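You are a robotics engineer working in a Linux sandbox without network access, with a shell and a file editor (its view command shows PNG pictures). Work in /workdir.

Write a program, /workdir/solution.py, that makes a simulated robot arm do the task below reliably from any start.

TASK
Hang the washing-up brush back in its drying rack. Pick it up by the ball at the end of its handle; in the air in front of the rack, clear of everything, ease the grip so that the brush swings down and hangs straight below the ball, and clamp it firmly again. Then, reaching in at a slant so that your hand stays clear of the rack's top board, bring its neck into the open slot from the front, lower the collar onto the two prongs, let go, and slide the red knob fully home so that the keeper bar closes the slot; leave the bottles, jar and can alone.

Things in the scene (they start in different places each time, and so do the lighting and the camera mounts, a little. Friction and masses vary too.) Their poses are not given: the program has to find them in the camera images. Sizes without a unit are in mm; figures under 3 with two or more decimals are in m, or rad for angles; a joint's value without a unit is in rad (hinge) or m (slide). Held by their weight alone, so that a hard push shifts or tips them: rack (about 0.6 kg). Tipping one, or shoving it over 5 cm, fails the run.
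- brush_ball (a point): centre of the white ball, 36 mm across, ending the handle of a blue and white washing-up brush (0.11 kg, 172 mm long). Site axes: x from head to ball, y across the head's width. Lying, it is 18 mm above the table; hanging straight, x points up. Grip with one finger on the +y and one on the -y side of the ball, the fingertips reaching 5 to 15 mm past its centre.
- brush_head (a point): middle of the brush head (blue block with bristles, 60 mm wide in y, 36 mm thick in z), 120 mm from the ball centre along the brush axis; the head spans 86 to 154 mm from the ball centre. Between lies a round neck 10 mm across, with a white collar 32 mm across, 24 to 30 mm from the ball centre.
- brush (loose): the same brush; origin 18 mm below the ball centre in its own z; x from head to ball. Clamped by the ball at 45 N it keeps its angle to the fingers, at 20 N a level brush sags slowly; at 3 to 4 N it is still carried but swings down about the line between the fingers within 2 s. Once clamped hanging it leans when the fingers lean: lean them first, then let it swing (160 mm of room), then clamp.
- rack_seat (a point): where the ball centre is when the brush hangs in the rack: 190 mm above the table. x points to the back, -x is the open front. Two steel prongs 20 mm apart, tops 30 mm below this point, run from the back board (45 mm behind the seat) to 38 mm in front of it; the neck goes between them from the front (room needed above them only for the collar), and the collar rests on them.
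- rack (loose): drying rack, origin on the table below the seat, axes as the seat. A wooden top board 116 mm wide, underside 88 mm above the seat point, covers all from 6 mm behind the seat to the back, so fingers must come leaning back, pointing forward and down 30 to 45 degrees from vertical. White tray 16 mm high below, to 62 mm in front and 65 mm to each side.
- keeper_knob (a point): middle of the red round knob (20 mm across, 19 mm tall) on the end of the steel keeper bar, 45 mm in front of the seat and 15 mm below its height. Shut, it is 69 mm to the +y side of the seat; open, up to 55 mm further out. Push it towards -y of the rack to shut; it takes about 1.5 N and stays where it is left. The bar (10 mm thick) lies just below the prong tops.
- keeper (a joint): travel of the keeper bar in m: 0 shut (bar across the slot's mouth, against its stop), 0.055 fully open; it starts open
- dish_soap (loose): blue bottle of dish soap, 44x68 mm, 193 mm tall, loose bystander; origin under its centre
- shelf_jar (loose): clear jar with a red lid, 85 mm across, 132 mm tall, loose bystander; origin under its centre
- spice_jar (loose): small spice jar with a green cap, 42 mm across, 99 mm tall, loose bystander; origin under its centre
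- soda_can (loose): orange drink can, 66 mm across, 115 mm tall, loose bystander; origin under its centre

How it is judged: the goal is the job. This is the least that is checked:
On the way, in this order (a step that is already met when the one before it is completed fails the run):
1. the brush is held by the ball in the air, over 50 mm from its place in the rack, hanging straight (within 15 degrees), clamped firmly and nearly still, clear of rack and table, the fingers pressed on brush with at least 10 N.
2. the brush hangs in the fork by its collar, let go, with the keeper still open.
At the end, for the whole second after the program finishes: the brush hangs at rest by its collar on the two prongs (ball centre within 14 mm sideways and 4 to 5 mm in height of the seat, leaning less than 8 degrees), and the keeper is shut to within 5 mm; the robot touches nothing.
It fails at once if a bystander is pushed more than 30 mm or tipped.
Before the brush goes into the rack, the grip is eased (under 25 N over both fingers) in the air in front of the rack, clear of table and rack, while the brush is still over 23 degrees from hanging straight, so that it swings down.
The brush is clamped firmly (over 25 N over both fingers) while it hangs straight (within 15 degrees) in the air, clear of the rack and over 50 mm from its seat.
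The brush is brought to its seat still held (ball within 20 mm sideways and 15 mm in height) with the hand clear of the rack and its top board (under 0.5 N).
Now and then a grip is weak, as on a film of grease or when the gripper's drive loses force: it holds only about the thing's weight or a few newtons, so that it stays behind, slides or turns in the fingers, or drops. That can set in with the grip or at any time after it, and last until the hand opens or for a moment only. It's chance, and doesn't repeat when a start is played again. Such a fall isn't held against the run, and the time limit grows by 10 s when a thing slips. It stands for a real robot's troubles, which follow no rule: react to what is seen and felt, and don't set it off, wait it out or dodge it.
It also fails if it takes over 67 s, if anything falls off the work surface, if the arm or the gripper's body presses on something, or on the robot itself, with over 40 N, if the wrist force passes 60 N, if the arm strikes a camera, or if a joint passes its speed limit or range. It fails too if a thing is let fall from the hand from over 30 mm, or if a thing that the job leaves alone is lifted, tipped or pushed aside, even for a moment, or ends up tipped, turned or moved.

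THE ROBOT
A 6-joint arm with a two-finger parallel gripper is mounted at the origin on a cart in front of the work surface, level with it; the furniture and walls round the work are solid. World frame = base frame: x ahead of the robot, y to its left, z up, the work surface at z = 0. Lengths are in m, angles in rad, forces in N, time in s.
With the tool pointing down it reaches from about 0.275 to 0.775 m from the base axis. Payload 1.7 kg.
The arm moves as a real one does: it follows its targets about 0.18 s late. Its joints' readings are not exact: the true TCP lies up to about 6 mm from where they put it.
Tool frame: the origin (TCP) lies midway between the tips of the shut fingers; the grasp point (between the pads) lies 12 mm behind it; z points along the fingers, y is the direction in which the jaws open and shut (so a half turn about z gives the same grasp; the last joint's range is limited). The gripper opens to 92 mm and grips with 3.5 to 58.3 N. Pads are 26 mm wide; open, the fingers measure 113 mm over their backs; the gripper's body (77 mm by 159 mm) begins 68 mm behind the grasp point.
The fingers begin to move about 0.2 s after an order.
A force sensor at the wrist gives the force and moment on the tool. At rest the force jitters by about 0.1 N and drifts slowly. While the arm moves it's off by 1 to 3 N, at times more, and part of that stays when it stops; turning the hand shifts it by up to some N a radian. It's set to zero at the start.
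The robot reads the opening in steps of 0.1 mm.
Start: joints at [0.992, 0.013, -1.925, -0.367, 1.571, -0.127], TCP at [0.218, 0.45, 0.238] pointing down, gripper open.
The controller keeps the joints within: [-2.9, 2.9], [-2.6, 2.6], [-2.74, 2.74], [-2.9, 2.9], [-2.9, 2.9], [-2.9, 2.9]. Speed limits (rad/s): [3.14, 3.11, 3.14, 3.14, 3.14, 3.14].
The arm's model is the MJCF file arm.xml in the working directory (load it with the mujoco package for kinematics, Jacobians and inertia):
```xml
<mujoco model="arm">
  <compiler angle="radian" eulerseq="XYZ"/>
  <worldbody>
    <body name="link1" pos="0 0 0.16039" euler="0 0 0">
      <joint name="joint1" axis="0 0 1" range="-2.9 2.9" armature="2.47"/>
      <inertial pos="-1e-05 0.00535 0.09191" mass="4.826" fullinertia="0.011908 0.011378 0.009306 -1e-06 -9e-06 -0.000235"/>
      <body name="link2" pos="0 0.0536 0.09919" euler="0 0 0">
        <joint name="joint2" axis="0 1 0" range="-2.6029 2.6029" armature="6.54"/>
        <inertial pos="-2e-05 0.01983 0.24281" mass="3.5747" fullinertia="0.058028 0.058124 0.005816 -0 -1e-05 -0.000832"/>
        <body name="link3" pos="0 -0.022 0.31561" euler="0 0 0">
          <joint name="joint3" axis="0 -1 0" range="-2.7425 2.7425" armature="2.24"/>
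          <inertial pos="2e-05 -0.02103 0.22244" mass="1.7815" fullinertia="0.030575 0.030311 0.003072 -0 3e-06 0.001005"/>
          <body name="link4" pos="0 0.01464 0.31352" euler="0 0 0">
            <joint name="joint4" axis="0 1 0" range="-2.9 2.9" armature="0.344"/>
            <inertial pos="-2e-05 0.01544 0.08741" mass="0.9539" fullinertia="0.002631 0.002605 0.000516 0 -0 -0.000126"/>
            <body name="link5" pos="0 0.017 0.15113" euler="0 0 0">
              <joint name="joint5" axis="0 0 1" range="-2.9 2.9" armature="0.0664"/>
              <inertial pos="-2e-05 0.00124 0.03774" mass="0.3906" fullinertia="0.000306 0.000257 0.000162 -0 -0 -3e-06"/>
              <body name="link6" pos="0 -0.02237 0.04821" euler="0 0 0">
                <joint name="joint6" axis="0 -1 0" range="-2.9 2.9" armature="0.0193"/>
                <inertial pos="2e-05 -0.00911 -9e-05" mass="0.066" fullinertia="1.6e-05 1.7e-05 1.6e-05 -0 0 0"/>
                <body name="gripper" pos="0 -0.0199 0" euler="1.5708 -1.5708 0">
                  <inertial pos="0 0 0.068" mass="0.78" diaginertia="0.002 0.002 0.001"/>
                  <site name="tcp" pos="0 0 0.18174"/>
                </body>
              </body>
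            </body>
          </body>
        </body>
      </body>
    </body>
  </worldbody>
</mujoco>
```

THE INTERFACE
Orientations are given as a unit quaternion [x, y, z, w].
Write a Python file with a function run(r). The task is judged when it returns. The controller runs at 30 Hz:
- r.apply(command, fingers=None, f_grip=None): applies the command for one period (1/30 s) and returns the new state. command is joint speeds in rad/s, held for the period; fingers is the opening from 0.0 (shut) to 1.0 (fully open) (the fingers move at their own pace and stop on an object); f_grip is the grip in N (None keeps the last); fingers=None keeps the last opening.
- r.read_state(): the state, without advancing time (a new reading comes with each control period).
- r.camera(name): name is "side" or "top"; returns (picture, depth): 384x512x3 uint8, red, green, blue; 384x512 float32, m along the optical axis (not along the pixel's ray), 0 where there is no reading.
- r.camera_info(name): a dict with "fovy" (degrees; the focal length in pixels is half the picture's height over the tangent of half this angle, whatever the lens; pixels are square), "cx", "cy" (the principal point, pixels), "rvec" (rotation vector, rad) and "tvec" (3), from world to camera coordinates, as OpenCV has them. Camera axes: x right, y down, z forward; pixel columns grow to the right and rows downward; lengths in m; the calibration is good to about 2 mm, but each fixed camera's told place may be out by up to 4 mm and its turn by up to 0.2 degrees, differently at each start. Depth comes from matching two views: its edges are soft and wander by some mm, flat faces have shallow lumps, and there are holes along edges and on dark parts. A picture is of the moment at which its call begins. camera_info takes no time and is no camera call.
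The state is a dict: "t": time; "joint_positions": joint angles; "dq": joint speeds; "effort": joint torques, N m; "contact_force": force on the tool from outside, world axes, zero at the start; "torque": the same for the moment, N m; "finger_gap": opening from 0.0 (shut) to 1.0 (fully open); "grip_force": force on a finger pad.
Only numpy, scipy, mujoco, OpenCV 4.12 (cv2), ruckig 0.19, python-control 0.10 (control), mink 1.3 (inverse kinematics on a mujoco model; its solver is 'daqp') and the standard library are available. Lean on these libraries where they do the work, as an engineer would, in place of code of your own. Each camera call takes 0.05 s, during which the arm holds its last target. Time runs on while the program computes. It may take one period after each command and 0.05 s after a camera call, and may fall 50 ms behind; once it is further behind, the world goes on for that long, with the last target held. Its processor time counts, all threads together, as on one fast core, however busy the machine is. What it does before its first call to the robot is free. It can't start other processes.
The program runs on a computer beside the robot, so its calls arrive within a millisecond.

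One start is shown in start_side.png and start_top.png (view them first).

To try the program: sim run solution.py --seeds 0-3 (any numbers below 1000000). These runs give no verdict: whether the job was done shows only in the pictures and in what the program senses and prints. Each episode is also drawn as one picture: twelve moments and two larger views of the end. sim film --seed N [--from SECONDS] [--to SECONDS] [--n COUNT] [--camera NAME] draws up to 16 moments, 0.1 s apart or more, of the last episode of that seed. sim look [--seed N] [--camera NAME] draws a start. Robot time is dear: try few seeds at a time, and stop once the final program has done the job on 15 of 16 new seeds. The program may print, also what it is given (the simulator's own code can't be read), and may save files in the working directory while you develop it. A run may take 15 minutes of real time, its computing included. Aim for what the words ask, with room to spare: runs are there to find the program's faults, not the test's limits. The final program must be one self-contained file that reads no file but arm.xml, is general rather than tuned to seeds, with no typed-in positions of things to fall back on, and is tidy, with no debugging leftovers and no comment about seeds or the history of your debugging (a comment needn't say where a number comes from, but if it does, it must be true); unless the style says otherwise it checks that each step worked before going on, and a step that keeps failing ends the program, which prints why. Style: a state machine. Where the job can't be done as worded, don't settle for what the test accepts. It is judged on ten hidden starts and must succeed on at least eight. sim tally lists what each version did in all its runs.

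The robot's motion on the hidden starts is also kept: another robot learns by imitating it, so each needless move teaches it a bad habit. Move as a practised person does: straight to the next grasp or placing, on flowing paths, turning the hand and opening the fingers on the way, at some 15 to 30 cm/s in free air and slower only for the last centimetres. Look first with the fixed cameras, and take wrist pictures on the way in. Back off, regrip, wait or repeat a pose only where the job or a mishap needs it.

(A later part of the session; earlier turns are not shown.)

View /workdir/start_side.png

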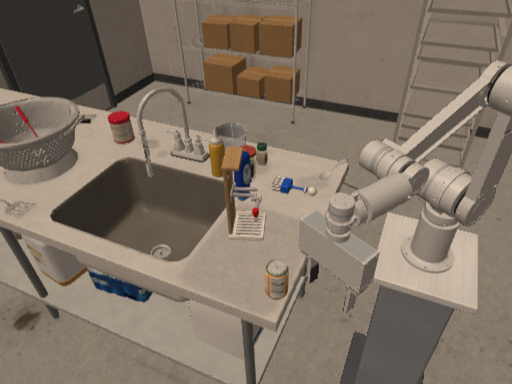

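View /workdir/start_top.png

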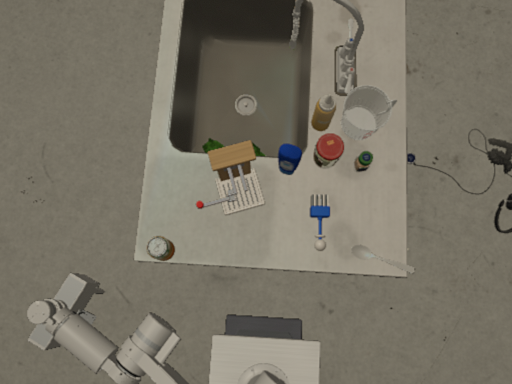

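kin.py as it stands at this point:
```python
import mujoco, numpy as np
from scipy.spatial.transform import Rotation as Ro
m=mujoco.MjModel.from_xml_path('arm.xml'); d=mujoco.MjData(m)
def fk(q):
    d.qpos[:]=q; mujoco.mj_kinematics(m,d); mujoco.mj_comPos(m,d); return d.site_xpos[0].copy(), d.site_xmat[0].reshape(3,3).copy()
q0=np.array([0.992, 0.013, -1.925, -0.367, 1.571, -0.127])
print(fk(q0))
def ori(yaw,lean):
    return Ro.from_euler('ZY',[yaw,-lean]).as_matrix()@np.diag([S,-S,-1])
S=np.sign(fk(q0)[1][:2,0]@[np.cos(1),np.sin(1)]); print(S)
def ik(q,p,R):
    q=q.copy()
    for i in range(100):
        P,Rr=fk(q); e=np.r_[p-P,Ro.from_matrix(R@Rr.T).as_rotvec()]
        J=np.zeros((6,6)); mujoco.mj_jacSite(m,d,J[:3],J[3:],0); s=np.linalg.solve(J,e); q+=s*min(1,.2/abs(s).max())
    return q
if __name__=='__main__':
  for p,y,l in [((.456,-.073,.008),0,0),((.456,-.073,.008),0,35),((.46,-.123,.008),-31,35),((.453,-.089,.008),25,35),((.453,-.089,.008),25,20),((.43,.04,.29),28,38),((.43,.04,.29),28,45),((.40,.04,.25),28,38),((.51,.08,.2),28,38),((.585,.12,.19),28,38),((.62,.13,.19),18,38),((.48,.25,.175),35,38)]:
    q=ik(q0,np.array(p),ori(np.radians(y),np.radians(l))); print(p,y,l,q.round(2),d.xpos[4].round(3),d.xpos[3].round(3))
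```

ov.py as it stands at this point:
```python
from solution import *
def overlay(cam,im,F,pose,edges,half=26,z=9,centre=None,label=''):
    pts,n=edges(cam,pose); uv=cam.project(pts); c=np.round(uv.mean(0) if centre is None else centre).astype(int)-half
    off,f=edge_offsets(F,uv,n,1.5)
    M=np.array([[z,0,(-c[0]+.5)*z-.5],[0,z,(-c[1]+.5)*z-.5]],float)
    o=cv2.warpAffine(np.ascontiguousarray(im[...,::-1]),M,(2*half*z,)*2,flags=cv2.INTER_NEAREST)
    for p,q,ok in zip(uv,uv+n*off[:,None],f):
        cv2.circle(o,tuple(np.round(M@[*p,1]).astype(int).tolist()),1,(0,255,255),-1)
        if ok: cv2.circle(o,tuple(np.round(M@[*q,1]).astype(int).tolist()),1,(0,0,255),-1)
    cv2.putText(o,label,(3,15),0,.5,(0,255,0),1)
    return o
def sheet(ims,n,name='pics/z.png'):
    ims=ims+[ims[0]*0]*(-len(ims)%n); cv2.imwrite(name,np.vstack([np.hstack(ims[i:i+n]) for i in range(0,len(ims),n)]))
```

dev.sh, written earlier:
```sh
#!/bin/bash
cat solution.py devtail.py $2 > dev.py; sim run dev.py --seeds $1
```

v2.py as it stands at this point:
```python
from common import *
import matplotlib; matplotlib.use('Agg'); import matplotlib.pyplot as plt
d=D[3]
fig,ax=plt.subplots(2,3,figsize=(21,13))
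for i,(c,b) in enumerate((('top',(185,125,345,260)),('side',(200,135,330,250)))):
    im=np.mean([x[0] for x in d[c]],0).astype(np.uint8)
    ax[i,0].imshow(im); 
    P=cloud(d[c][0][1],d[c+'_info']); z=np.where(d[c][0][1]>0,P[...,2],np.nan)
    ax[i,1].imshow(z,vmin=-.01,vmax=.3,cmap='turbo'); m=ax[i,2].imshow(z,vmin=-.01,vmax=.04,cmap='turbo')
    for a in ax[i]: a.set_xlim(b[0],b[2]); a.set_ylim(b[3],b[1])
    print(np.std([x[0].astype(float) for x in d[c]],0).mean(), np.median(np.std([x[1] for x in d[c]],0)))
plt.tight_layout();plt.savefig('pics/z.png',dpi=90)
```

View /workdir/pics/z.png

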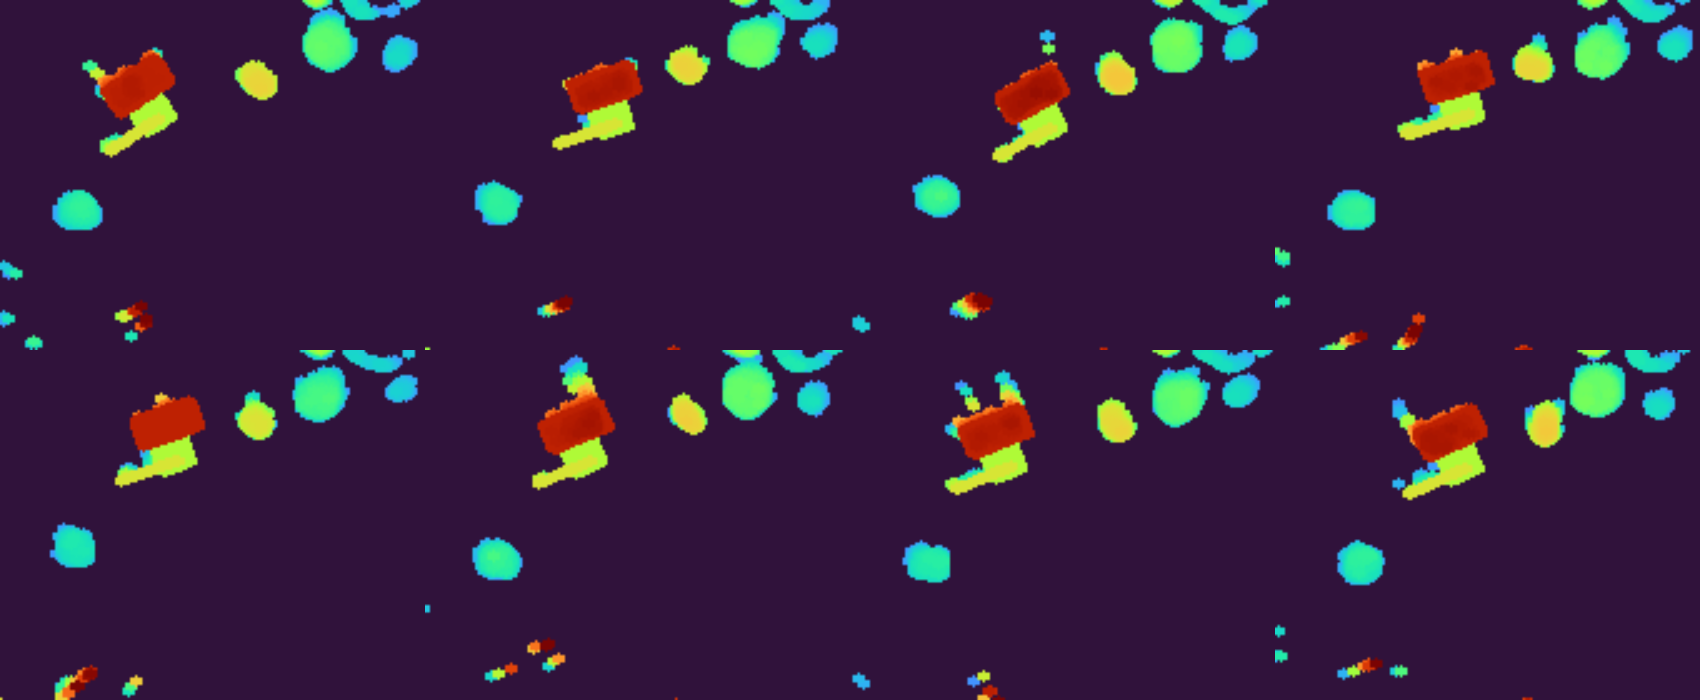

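```bash
cd /workdir; cat > plot.py <<'E'
import pickle,sys,glob,numpy as np,io,contextlib
with contextlib.redirect_stdout(io.StringIO()): import kin
import matplotlib; matplotlib.use('Agg'); import matplotlib.pyplot as plt
fs=[glob.glob(f'data/*{a}*')[0] for a in sys.argv[1:]] if len(sys.argv[1])>2 else sorted(glob.glob('data/run_*'))[-int(sys.argv[1]):]
fig,ax=plt.subplots(6,len(fs),figsize=(22,16),squeeze=False)
for n,f in enumerate(fs):
    L=pickle.load(open(f,'rb')); g=lambda k:np.array([l[k] for l in L['log']]); t=g('t'); p0,R=L['rack']
    P=np.array([kin.fk(q)[0] for q in g('joint_positions')]); off=L['off'] if L['off'] is not None else 0
    ax[0,n].plot(t,(P+off-p0)@R*1e3); ax[0,n].set_title(f)
    ax[1,n].plot(t[1:],np.linalg.norm(np.diff(P,axis=0),axis=1)/np.diff(t)); ax[1,n].plot(t[1:],np.linalg.norm(np.diff(g('hand')[:,:3],axis=0),axis=1)*30)
    ax[2,n].plot(t,g('contact_force')@R);ax[3,n].plot(t,g('torque')@R);ax[4,n].plot(t,g('finger_gap')*92);ax[4,n].plot(t,g('grip_force'));ax[5,n].plot(t,g('v'))
    for a in ax[:,n]: a.grid()
    for tt,m in L['marks']: ax[1,n].text(tt,0.05,m[:14],rotation=90)
plt.tight_layout();plt.savefig('pics/z.png',dpi=90)
E
./dev.sh 0-2; python plot.py 3
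```

View /workdir/pics/z.png

```text
seed 0: ran (19.88 s, 0.15 s of it while the program computed)
  peaks (forces smoothed over 0.04 s; joint_speed as a share of its limit): {'wrist_N': 2.52, 'joint_speed': 0.53}
  printed:
      0.0 s  survey
          lying (array([ 506.5, -107.3,   18. ]), array([ 2.1, -0. , -0. ])) [1.0, 1.0] rack [616.  129.7 190. ] 17.9 shift [1.3 2.4]
      0.0 s  pick
      4.8 s  carry
          held 7.2:127 off [ 3.3 -0.  -1.5] side -0.8 [1.0] gap 34.5
      7.2 s  swing
      9.6 s  clamp
          held 7.2:127 8.2:-10 8.3:-9 8.4:-10 8.6:-9 8.7:-9 8.8:-9 8.9:-7 9.0:-6 9.1:-4 9.2:-2 9.4:-4 9.5:-5 9.6:-3 9.8:-5 off [ 1.6  2.3 -9.2] side 0.0 [1.0, 1.0] gap 34.5
      9.8 s  insert
     12.5 s  release
          hanging 8.0 ball by arm [ 0.1 -0.1  3.1]
     12.8 s  shut
          rack moved [0. 0. 0.] 0.0 deg knob 118.2
     18.5 s  verify
          rack moved [-0.3 -2.7  0. ] 1.8 deg knob 69.9
          hanging -16.0 ball by arm [-83.4 110.6  40.8]
     18.5 s  giving up: the keeper is shut, but the brush is not seen at its seat
    data/run_1799216401_40424.pkl
seed 1: ran (19.72 s, 0.23 s of it while the program computed)
  peaks (forces smoothed over 0.04 s; joint_speed as a share of its limit): {'wrist_N': 3.55, 'joint_speed': 0.39}
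  printed:
      0.0 s  survey
          lying (array([461. , -75.9,  18. ]), array([ 2.8, -0. , -0. ])) [1.0, 1.0] rack [603.9 208.4 190. ] 34.1 shift [ 0.1 -1.3]
      0.0 s  pick
      4.7 s  carry
          held 7.2:129 off [ 3.6 -0.  -2.7] side -0.7 [0.93] gap 34.5
      7.2 s  swing
      9.2 s  clamp
          held 7.2:129 8.2:4 8.3:8 8.4:6 8.6:6 8.7:7 8.8:4 8.9:5 9.0:5 9.1:5 9.2:4 9.5:6 off [ 1.   7.3 -0.2] side 0.9 [0.98, 1.0] gap 34.5
      9.5 s  insert
     12.5 s  release
          hanging 0.0 ball by arm [ 0.4 -0.1  1.2]
     12.8 s  shut
          rack moved [-0. -0.  0.] -0.0 deg knob 110.6
     18.2 s  verify
          rack moved [ 1.2 -2.8  0. ] 0.9 deg knob 70.0
          hanging 4.0 ball by arm [-86.4 110.8  40.2]
     18.2 s  done: the brush hangs in the rack and the keeper is shut
    data/run_1799216401_32855.pkl
seed 2: ran (39.44 s, 0.07 s of it while the program computed)
  peaks (forces smoothed over 0.04 s; joint_speed as a share of its limit): {'wrist_N': 11.52, 'joint_speed': 0.45}
  printed:
      0.0 s  survey
          lying (array([ 492.8, -156.5,   18. ]), array([-13.1,  -0. ,  -0. ])) [0.99, 1.0] rack [597.6 133.8 190. ] 19.4 shift [-0.5  1.8]
      0.0 s  pick
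      4.9 s  carry
      6.6 s  the brush slips in the fingers
      6.6 s  put_down
     12.6 s  search
          lying (array([ 439.7, -140.8,   18. ]), array([-11.7,  -0. ,  -0. ])) [0.52, 0.77] rack [597.6 133.9 190. ] 19.5 shift [-0.5  1.8]
          lying None [0.99] rack [597.6 133.8 190. ] 19.4 shift [-0.5  1.8]
          lying None [1.0] rack [597.6 133.8 190. ] 19.4 shift [-0.5  1.8]
          lying (array([ 439.8, -136.8,   18. ]), array([-13.9,  -0. ,  -0. ])) [0.99, 1.0] rack [597.6 133.9 190. ] 19.4 shift [-0.5  1.8]
          lying (array([ 439.8, -136.8,   18. ]), array([-13.9,  -0. ,  -0. ])) [0.99, 1.0] rack [597.6 133.9 190. ] 19.4 shift [-0.5  1.8]
     17.4 s  pick
     20.9 s  carry
          held 23.4:128 off [ 3.5 -0.  -2. ] side -0.5 [1.0] gap 34.5
     23.4 s  swing
     25.6 s  clamp
          held 23.4:128 24.4:7 24.5:9 24.7:9 24.8:7 24.9:9 25.0:8 25.1:5 25.2:3 25.4:4 25.5:5 25.6:4 25.8:5 off [ 0.1  3.4 -4.1] side -0.0 [1.0, 1.0] gap 34.5
     25.8 s  insert
     28.5 s  release
          hanging -2.0 ball by arm [ 0.1 -0.1  3.1]
     28.8 s  shut
          rack moved [ 0. -0.  0.] 0.0 deg knob 115.6
     34.3 s  verify
          rack moved [ 3.  -9.7  0. ] 3.8 deg knob 78.4
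     34.3 s  the keeper is not home
     34.3 s  shut
          rack moved [ 0. -0.  0.] -0.0 deg knob 78.4
     38.0 s  verify
          rack moved [ 1.4 -3.5  0. ] 1.4 deg knob 69.6
          hanging -2.0 ball by arm [-85.7 112.3  40.1]
     38.0 s  done: the brush hangs in the rack and the keeper is shut
    data/run_1799216430_46779.pkl
seed 0 drawn, picture: /workdir/pics/film_13_0.png
seed 1 drawn, picture: /workdir/pics/film_13_1.png
seed 2 drawn, picture: /workdir/pics/film_13_2.png
3 run
```

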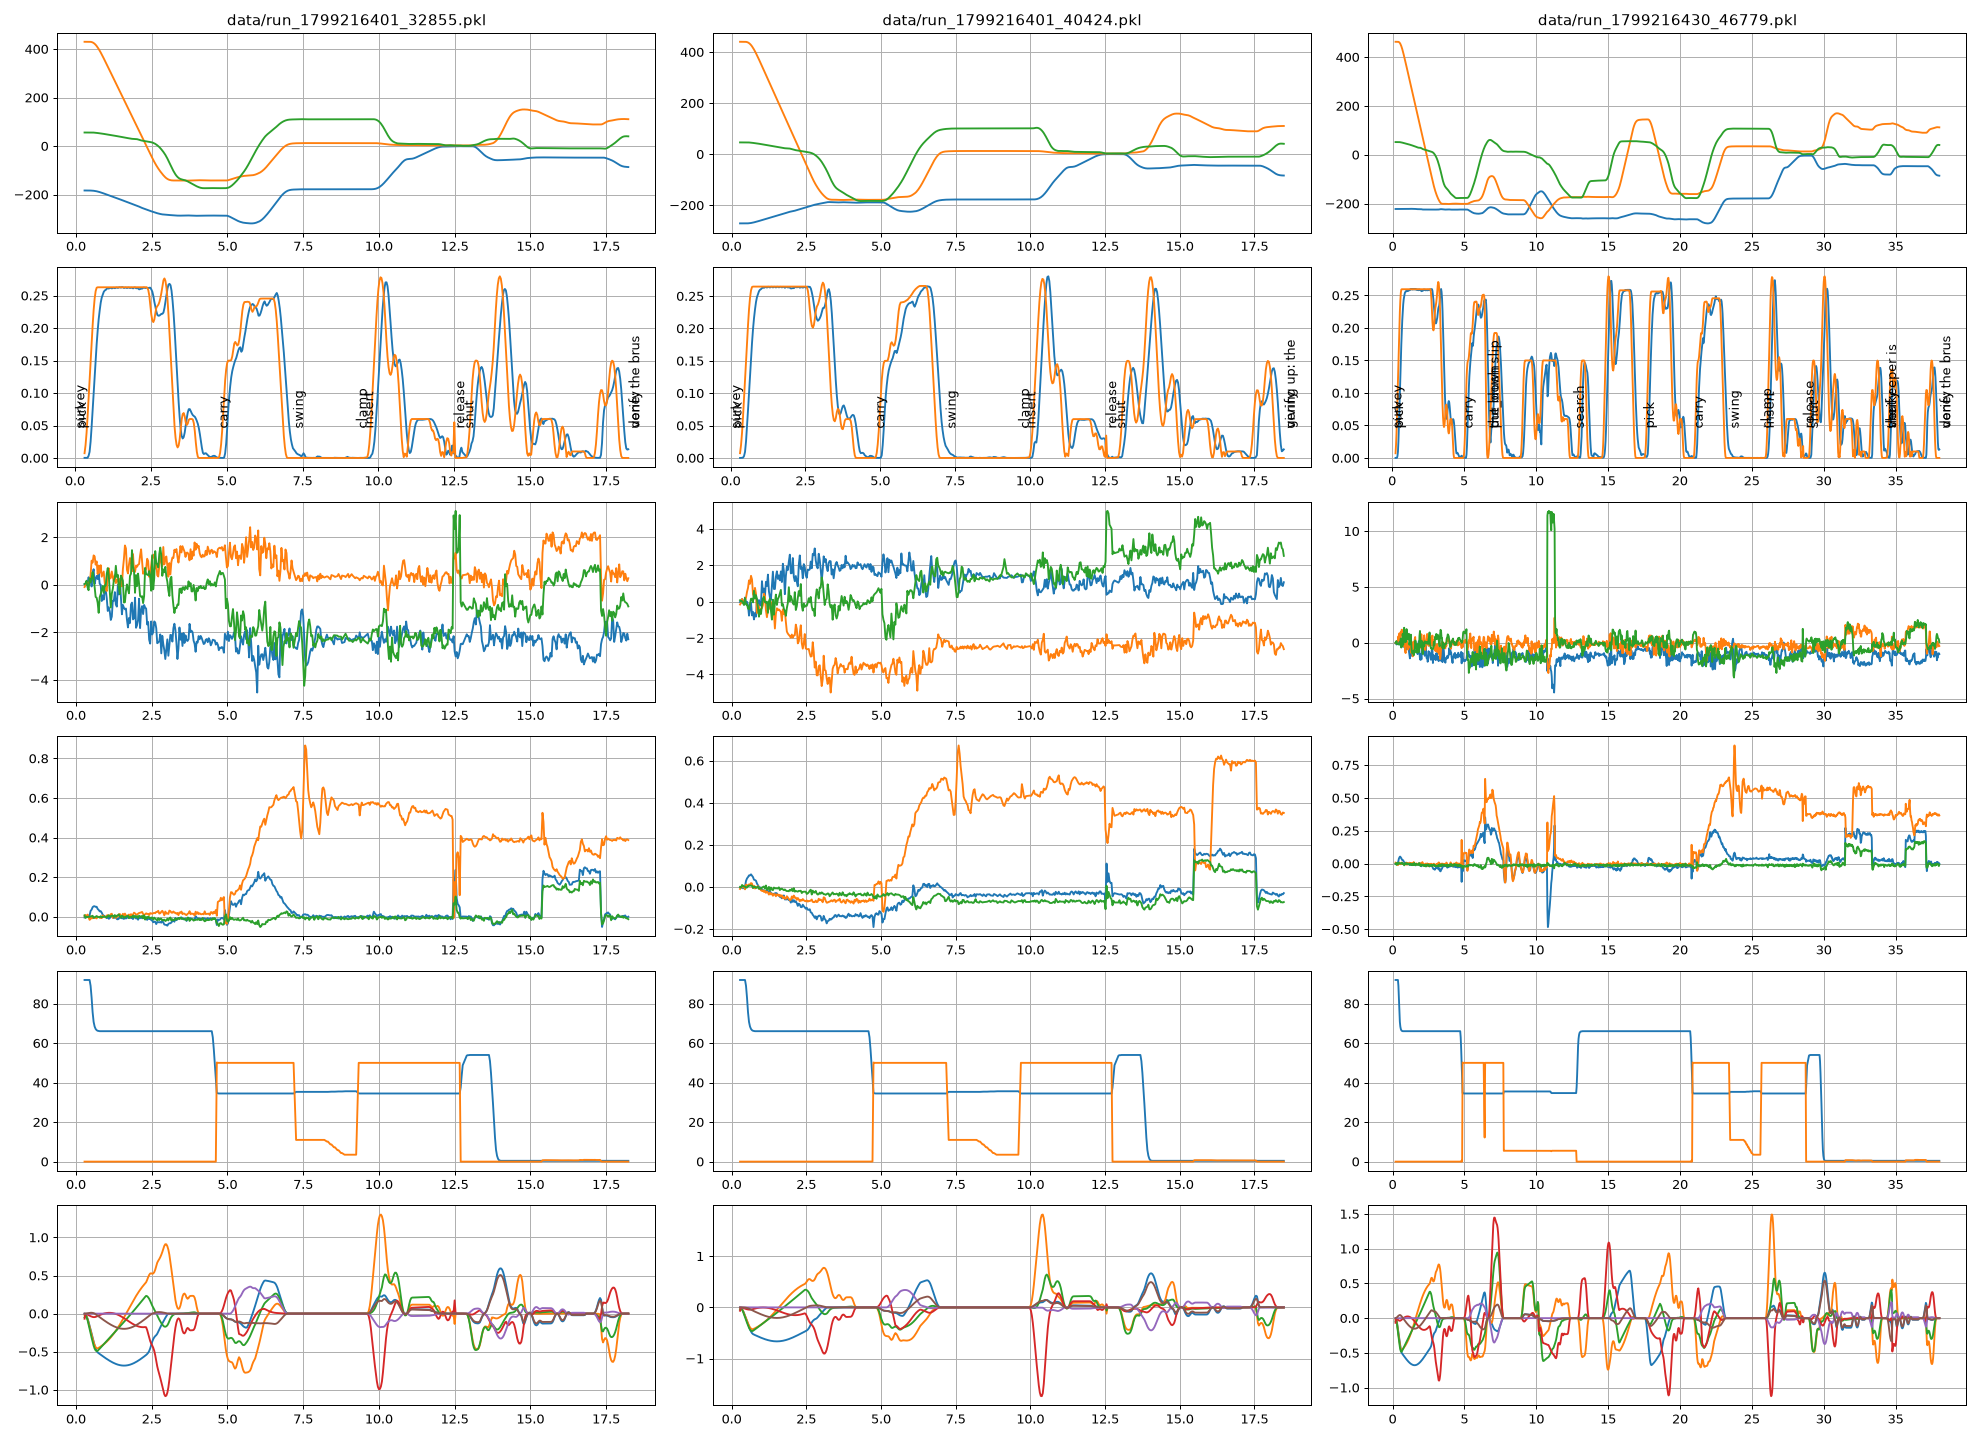

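```bash
cd /workdir; cat > t5.py <<'E'
import pickle,sys,glob
from ov import *
np.set_printoptions(precision=1,suppress=True,linewidth=200)
ims=[]
for f in sorted(glob.glob('data/run_*'))[-int(sys.argv[1]):]:
    L=pickle.load(open(f,'rb')); 
    class Fake:
        def camera_info(s,n): return L['info'][n]
        def camera(s,n):
            p=s.cur[n]; return p[2],(None if p[3] is None else p[3].astype(np.float32))
    r=Fake(); r.cur={p[1]:p for p in L['pics'][:2]}; e=Eyes(r); e.survey(np.zeros((1,3)))
    T=np.array([l['t'] for l in L['log']]); t0=[t for t,m in L['marks'] if m=='swing'][-1]; t1=[t for t,m in L['marks'] if m=='insert'][-1]
    tp=[p for p in L['pics'] if p[1]=='top' and p[0]<=t1][-1]; print(f)
    for p in L['pics']:
        if p[1]=='side' and t0<=p[0]<=t1:
            l=L['log'][np.searchsorted(T,p[0])]; h=l['hand']; nom=h[:3]-GRASP_DEPTH*tool_axes(*h[3:])[:,2]
            r.cur={'side':p,'top':tp}; b=e.held_brush(nom,True)
            if b is None: print('none');continue
            print('%.2f f=%.1f'%(p[0]-t0,l['grip_force']),e.rack.R.T@(b.p-nom)*1e3,'swing %.1f side %.1f'%(np.degrees(e.swing_of(b)),np.degrees(np.arcsin(e.rack.R[:,1]@b.R[:,0]))))
            if p[0] in (t0,t1): ims.append(overlay(e.side,p[2],blue_contrast(p[2]),b,blue_edges,40,6,centre=e.side.project(nom)))
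    for n in('side','top'):
        p=[p for p in L['pics'] if p[1]==n][-1]; cam=getattr(e,n); rk=Pose(*L['rack'])
        ims.append(overlay(cam,p[2],blue_contrast(p[2]),Pose(rk.p,rk.R@turn('y',np.pi/2)),blue_edges,40,6))
sheet(ims,4)
E
python t5.py 3
```

View /workdir/pics/z.png

View /workdir/pics/film_13_2.png

```text
data/run_1799216401_32855.pkl
0.00 f=50.0 [ 2.4  6.9 -0. ] swing 127.1 side -3.5
1.02 f=11.0 [ 1.   7.3 -0.5] swing 3.9 side 0.8
1.13 f=10.2 [ 1.   7.3 -0.3] swing 8.4 side 0.9
1.25 f=8.7 [ 0.8  7.3 -0.1] swing 5.1 side 1.0
1.37 f=7.3 [ 0.9  7.3 -0.3] swing 6.0 side 0.8
1.48 f=5.8 [ 0.7  7.3 -0.2] swing 6.9 side 1.0
1.60 f=4.3 [ 1.4  7.2 -0.1] swing 4.2 side 1.0
1.72 f=3.5 [ 1.2  7.3 -0.4] swing 4.2 side 0.8
1.83 f=3.5 [ 0.9  7.3 -0.2] swing 5.0 side 0.8
1.95 f=3.5 [ 1.2  7.3 -0.4] swing 4.5 side 0.7
2.07 f=3.5 [ 1.3  7.2 -0.4] swing 4.0 side 0.5
2.32 f=50.0 [ 1.   7.3 -0.2] swing 6.0 side 0.9
data/run_1799216401_40424.pkl
0.00 f=50.0 [ 2.5  2.2 -0.5] swing 126.3 side -2.0
1.02 f=11.0 [2.8 2.2 0.2] swing -9.9 side 0.6
1.13 f=10.2 [2.8 2.3 0.3] swing -9.5 side 0.7
1.25 f=8.7 [2.7 2.3 0.6] swing -10.0 side 0.7
1.37 f=7.3 [3.1 2.2 0.5] swing -9.0 side 0.8
1.48 f=5.8 [2.7 2.3 0.6] swing -9.2 side 0.8
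1.60 f=4.3 [2.9 2.2 1.2] swing -8.5 side 0.9
1.72 f=3.5 [3.1 2.2 0.6] swing -7.2 side 0.6
1.83 f=3.5 [2.9 2.2 0.2] swing -6.0 side 0.3
1.95 f=3.5 [ 1.4  2.3 -8.9] swing -4.5 side 0.3
2.07 f=3.5 [ 1.5  2.3 -8.2] swing -2.0 side 0.9
2.18 f=3.5 [ 1.7  2.3 -8.8] swing -3.7 side 0.4
2.30 f=3.5 [ 1.2  2.3 -8.4] swing -5.0 side 0.4
2.42 f=3.5 [ 1.5  2.3 -8.4] swing -3.2 side 0.6
2.67 f=50.0 [ 1.6  2.3 -9.2] swing -4.6 side 0.0
data/run_1799216430_46779.pkl
0.00 f=50.0 [ 1.8  3.2 -0.8] swing 126.4 side -3.2
1.02 f=11.0 [-0.4  3.4 -4. ] swing 7.0 side 0.1
1.13 f=10.2 [-0.1  3.4 -4. ] swing 8.6 side 0.1
1.25 f=8.7 [-0.2  3.3 -3.8] swing 9.1 side 0.4
1.37 f=7.2 [-0.5  3.3 -4. ] swing 6.9 side 0.2
1.48 f=5.8 [-0.5  3.3 -4. ] swing 8.5 side 0.1
1.60 f=4.3 [-0.7  3.3 -4. ] swing 7.9 side 0.1
1.72 f=3.5 [-0.8  3.3 -4.2] swing 5.3 side 0.1
1.83 f=3.5 [-0.1  3.4 -4.2] swing 2.6 side -0.2
1.95 f=3.5 [-0.8  3.3 -4.4] swing 3.6 side 0.2
2.07 f=3.5 [-0.6  3.3 -4.2] swing 5.0 side 0.1
2.18 f=3.5 [-0.8  3.2 -4.5] swing 4.2 side -0.3
2.43 f=50.0 [ 0.1  3.4 -4.1] swing 5.0 side -0.0
```

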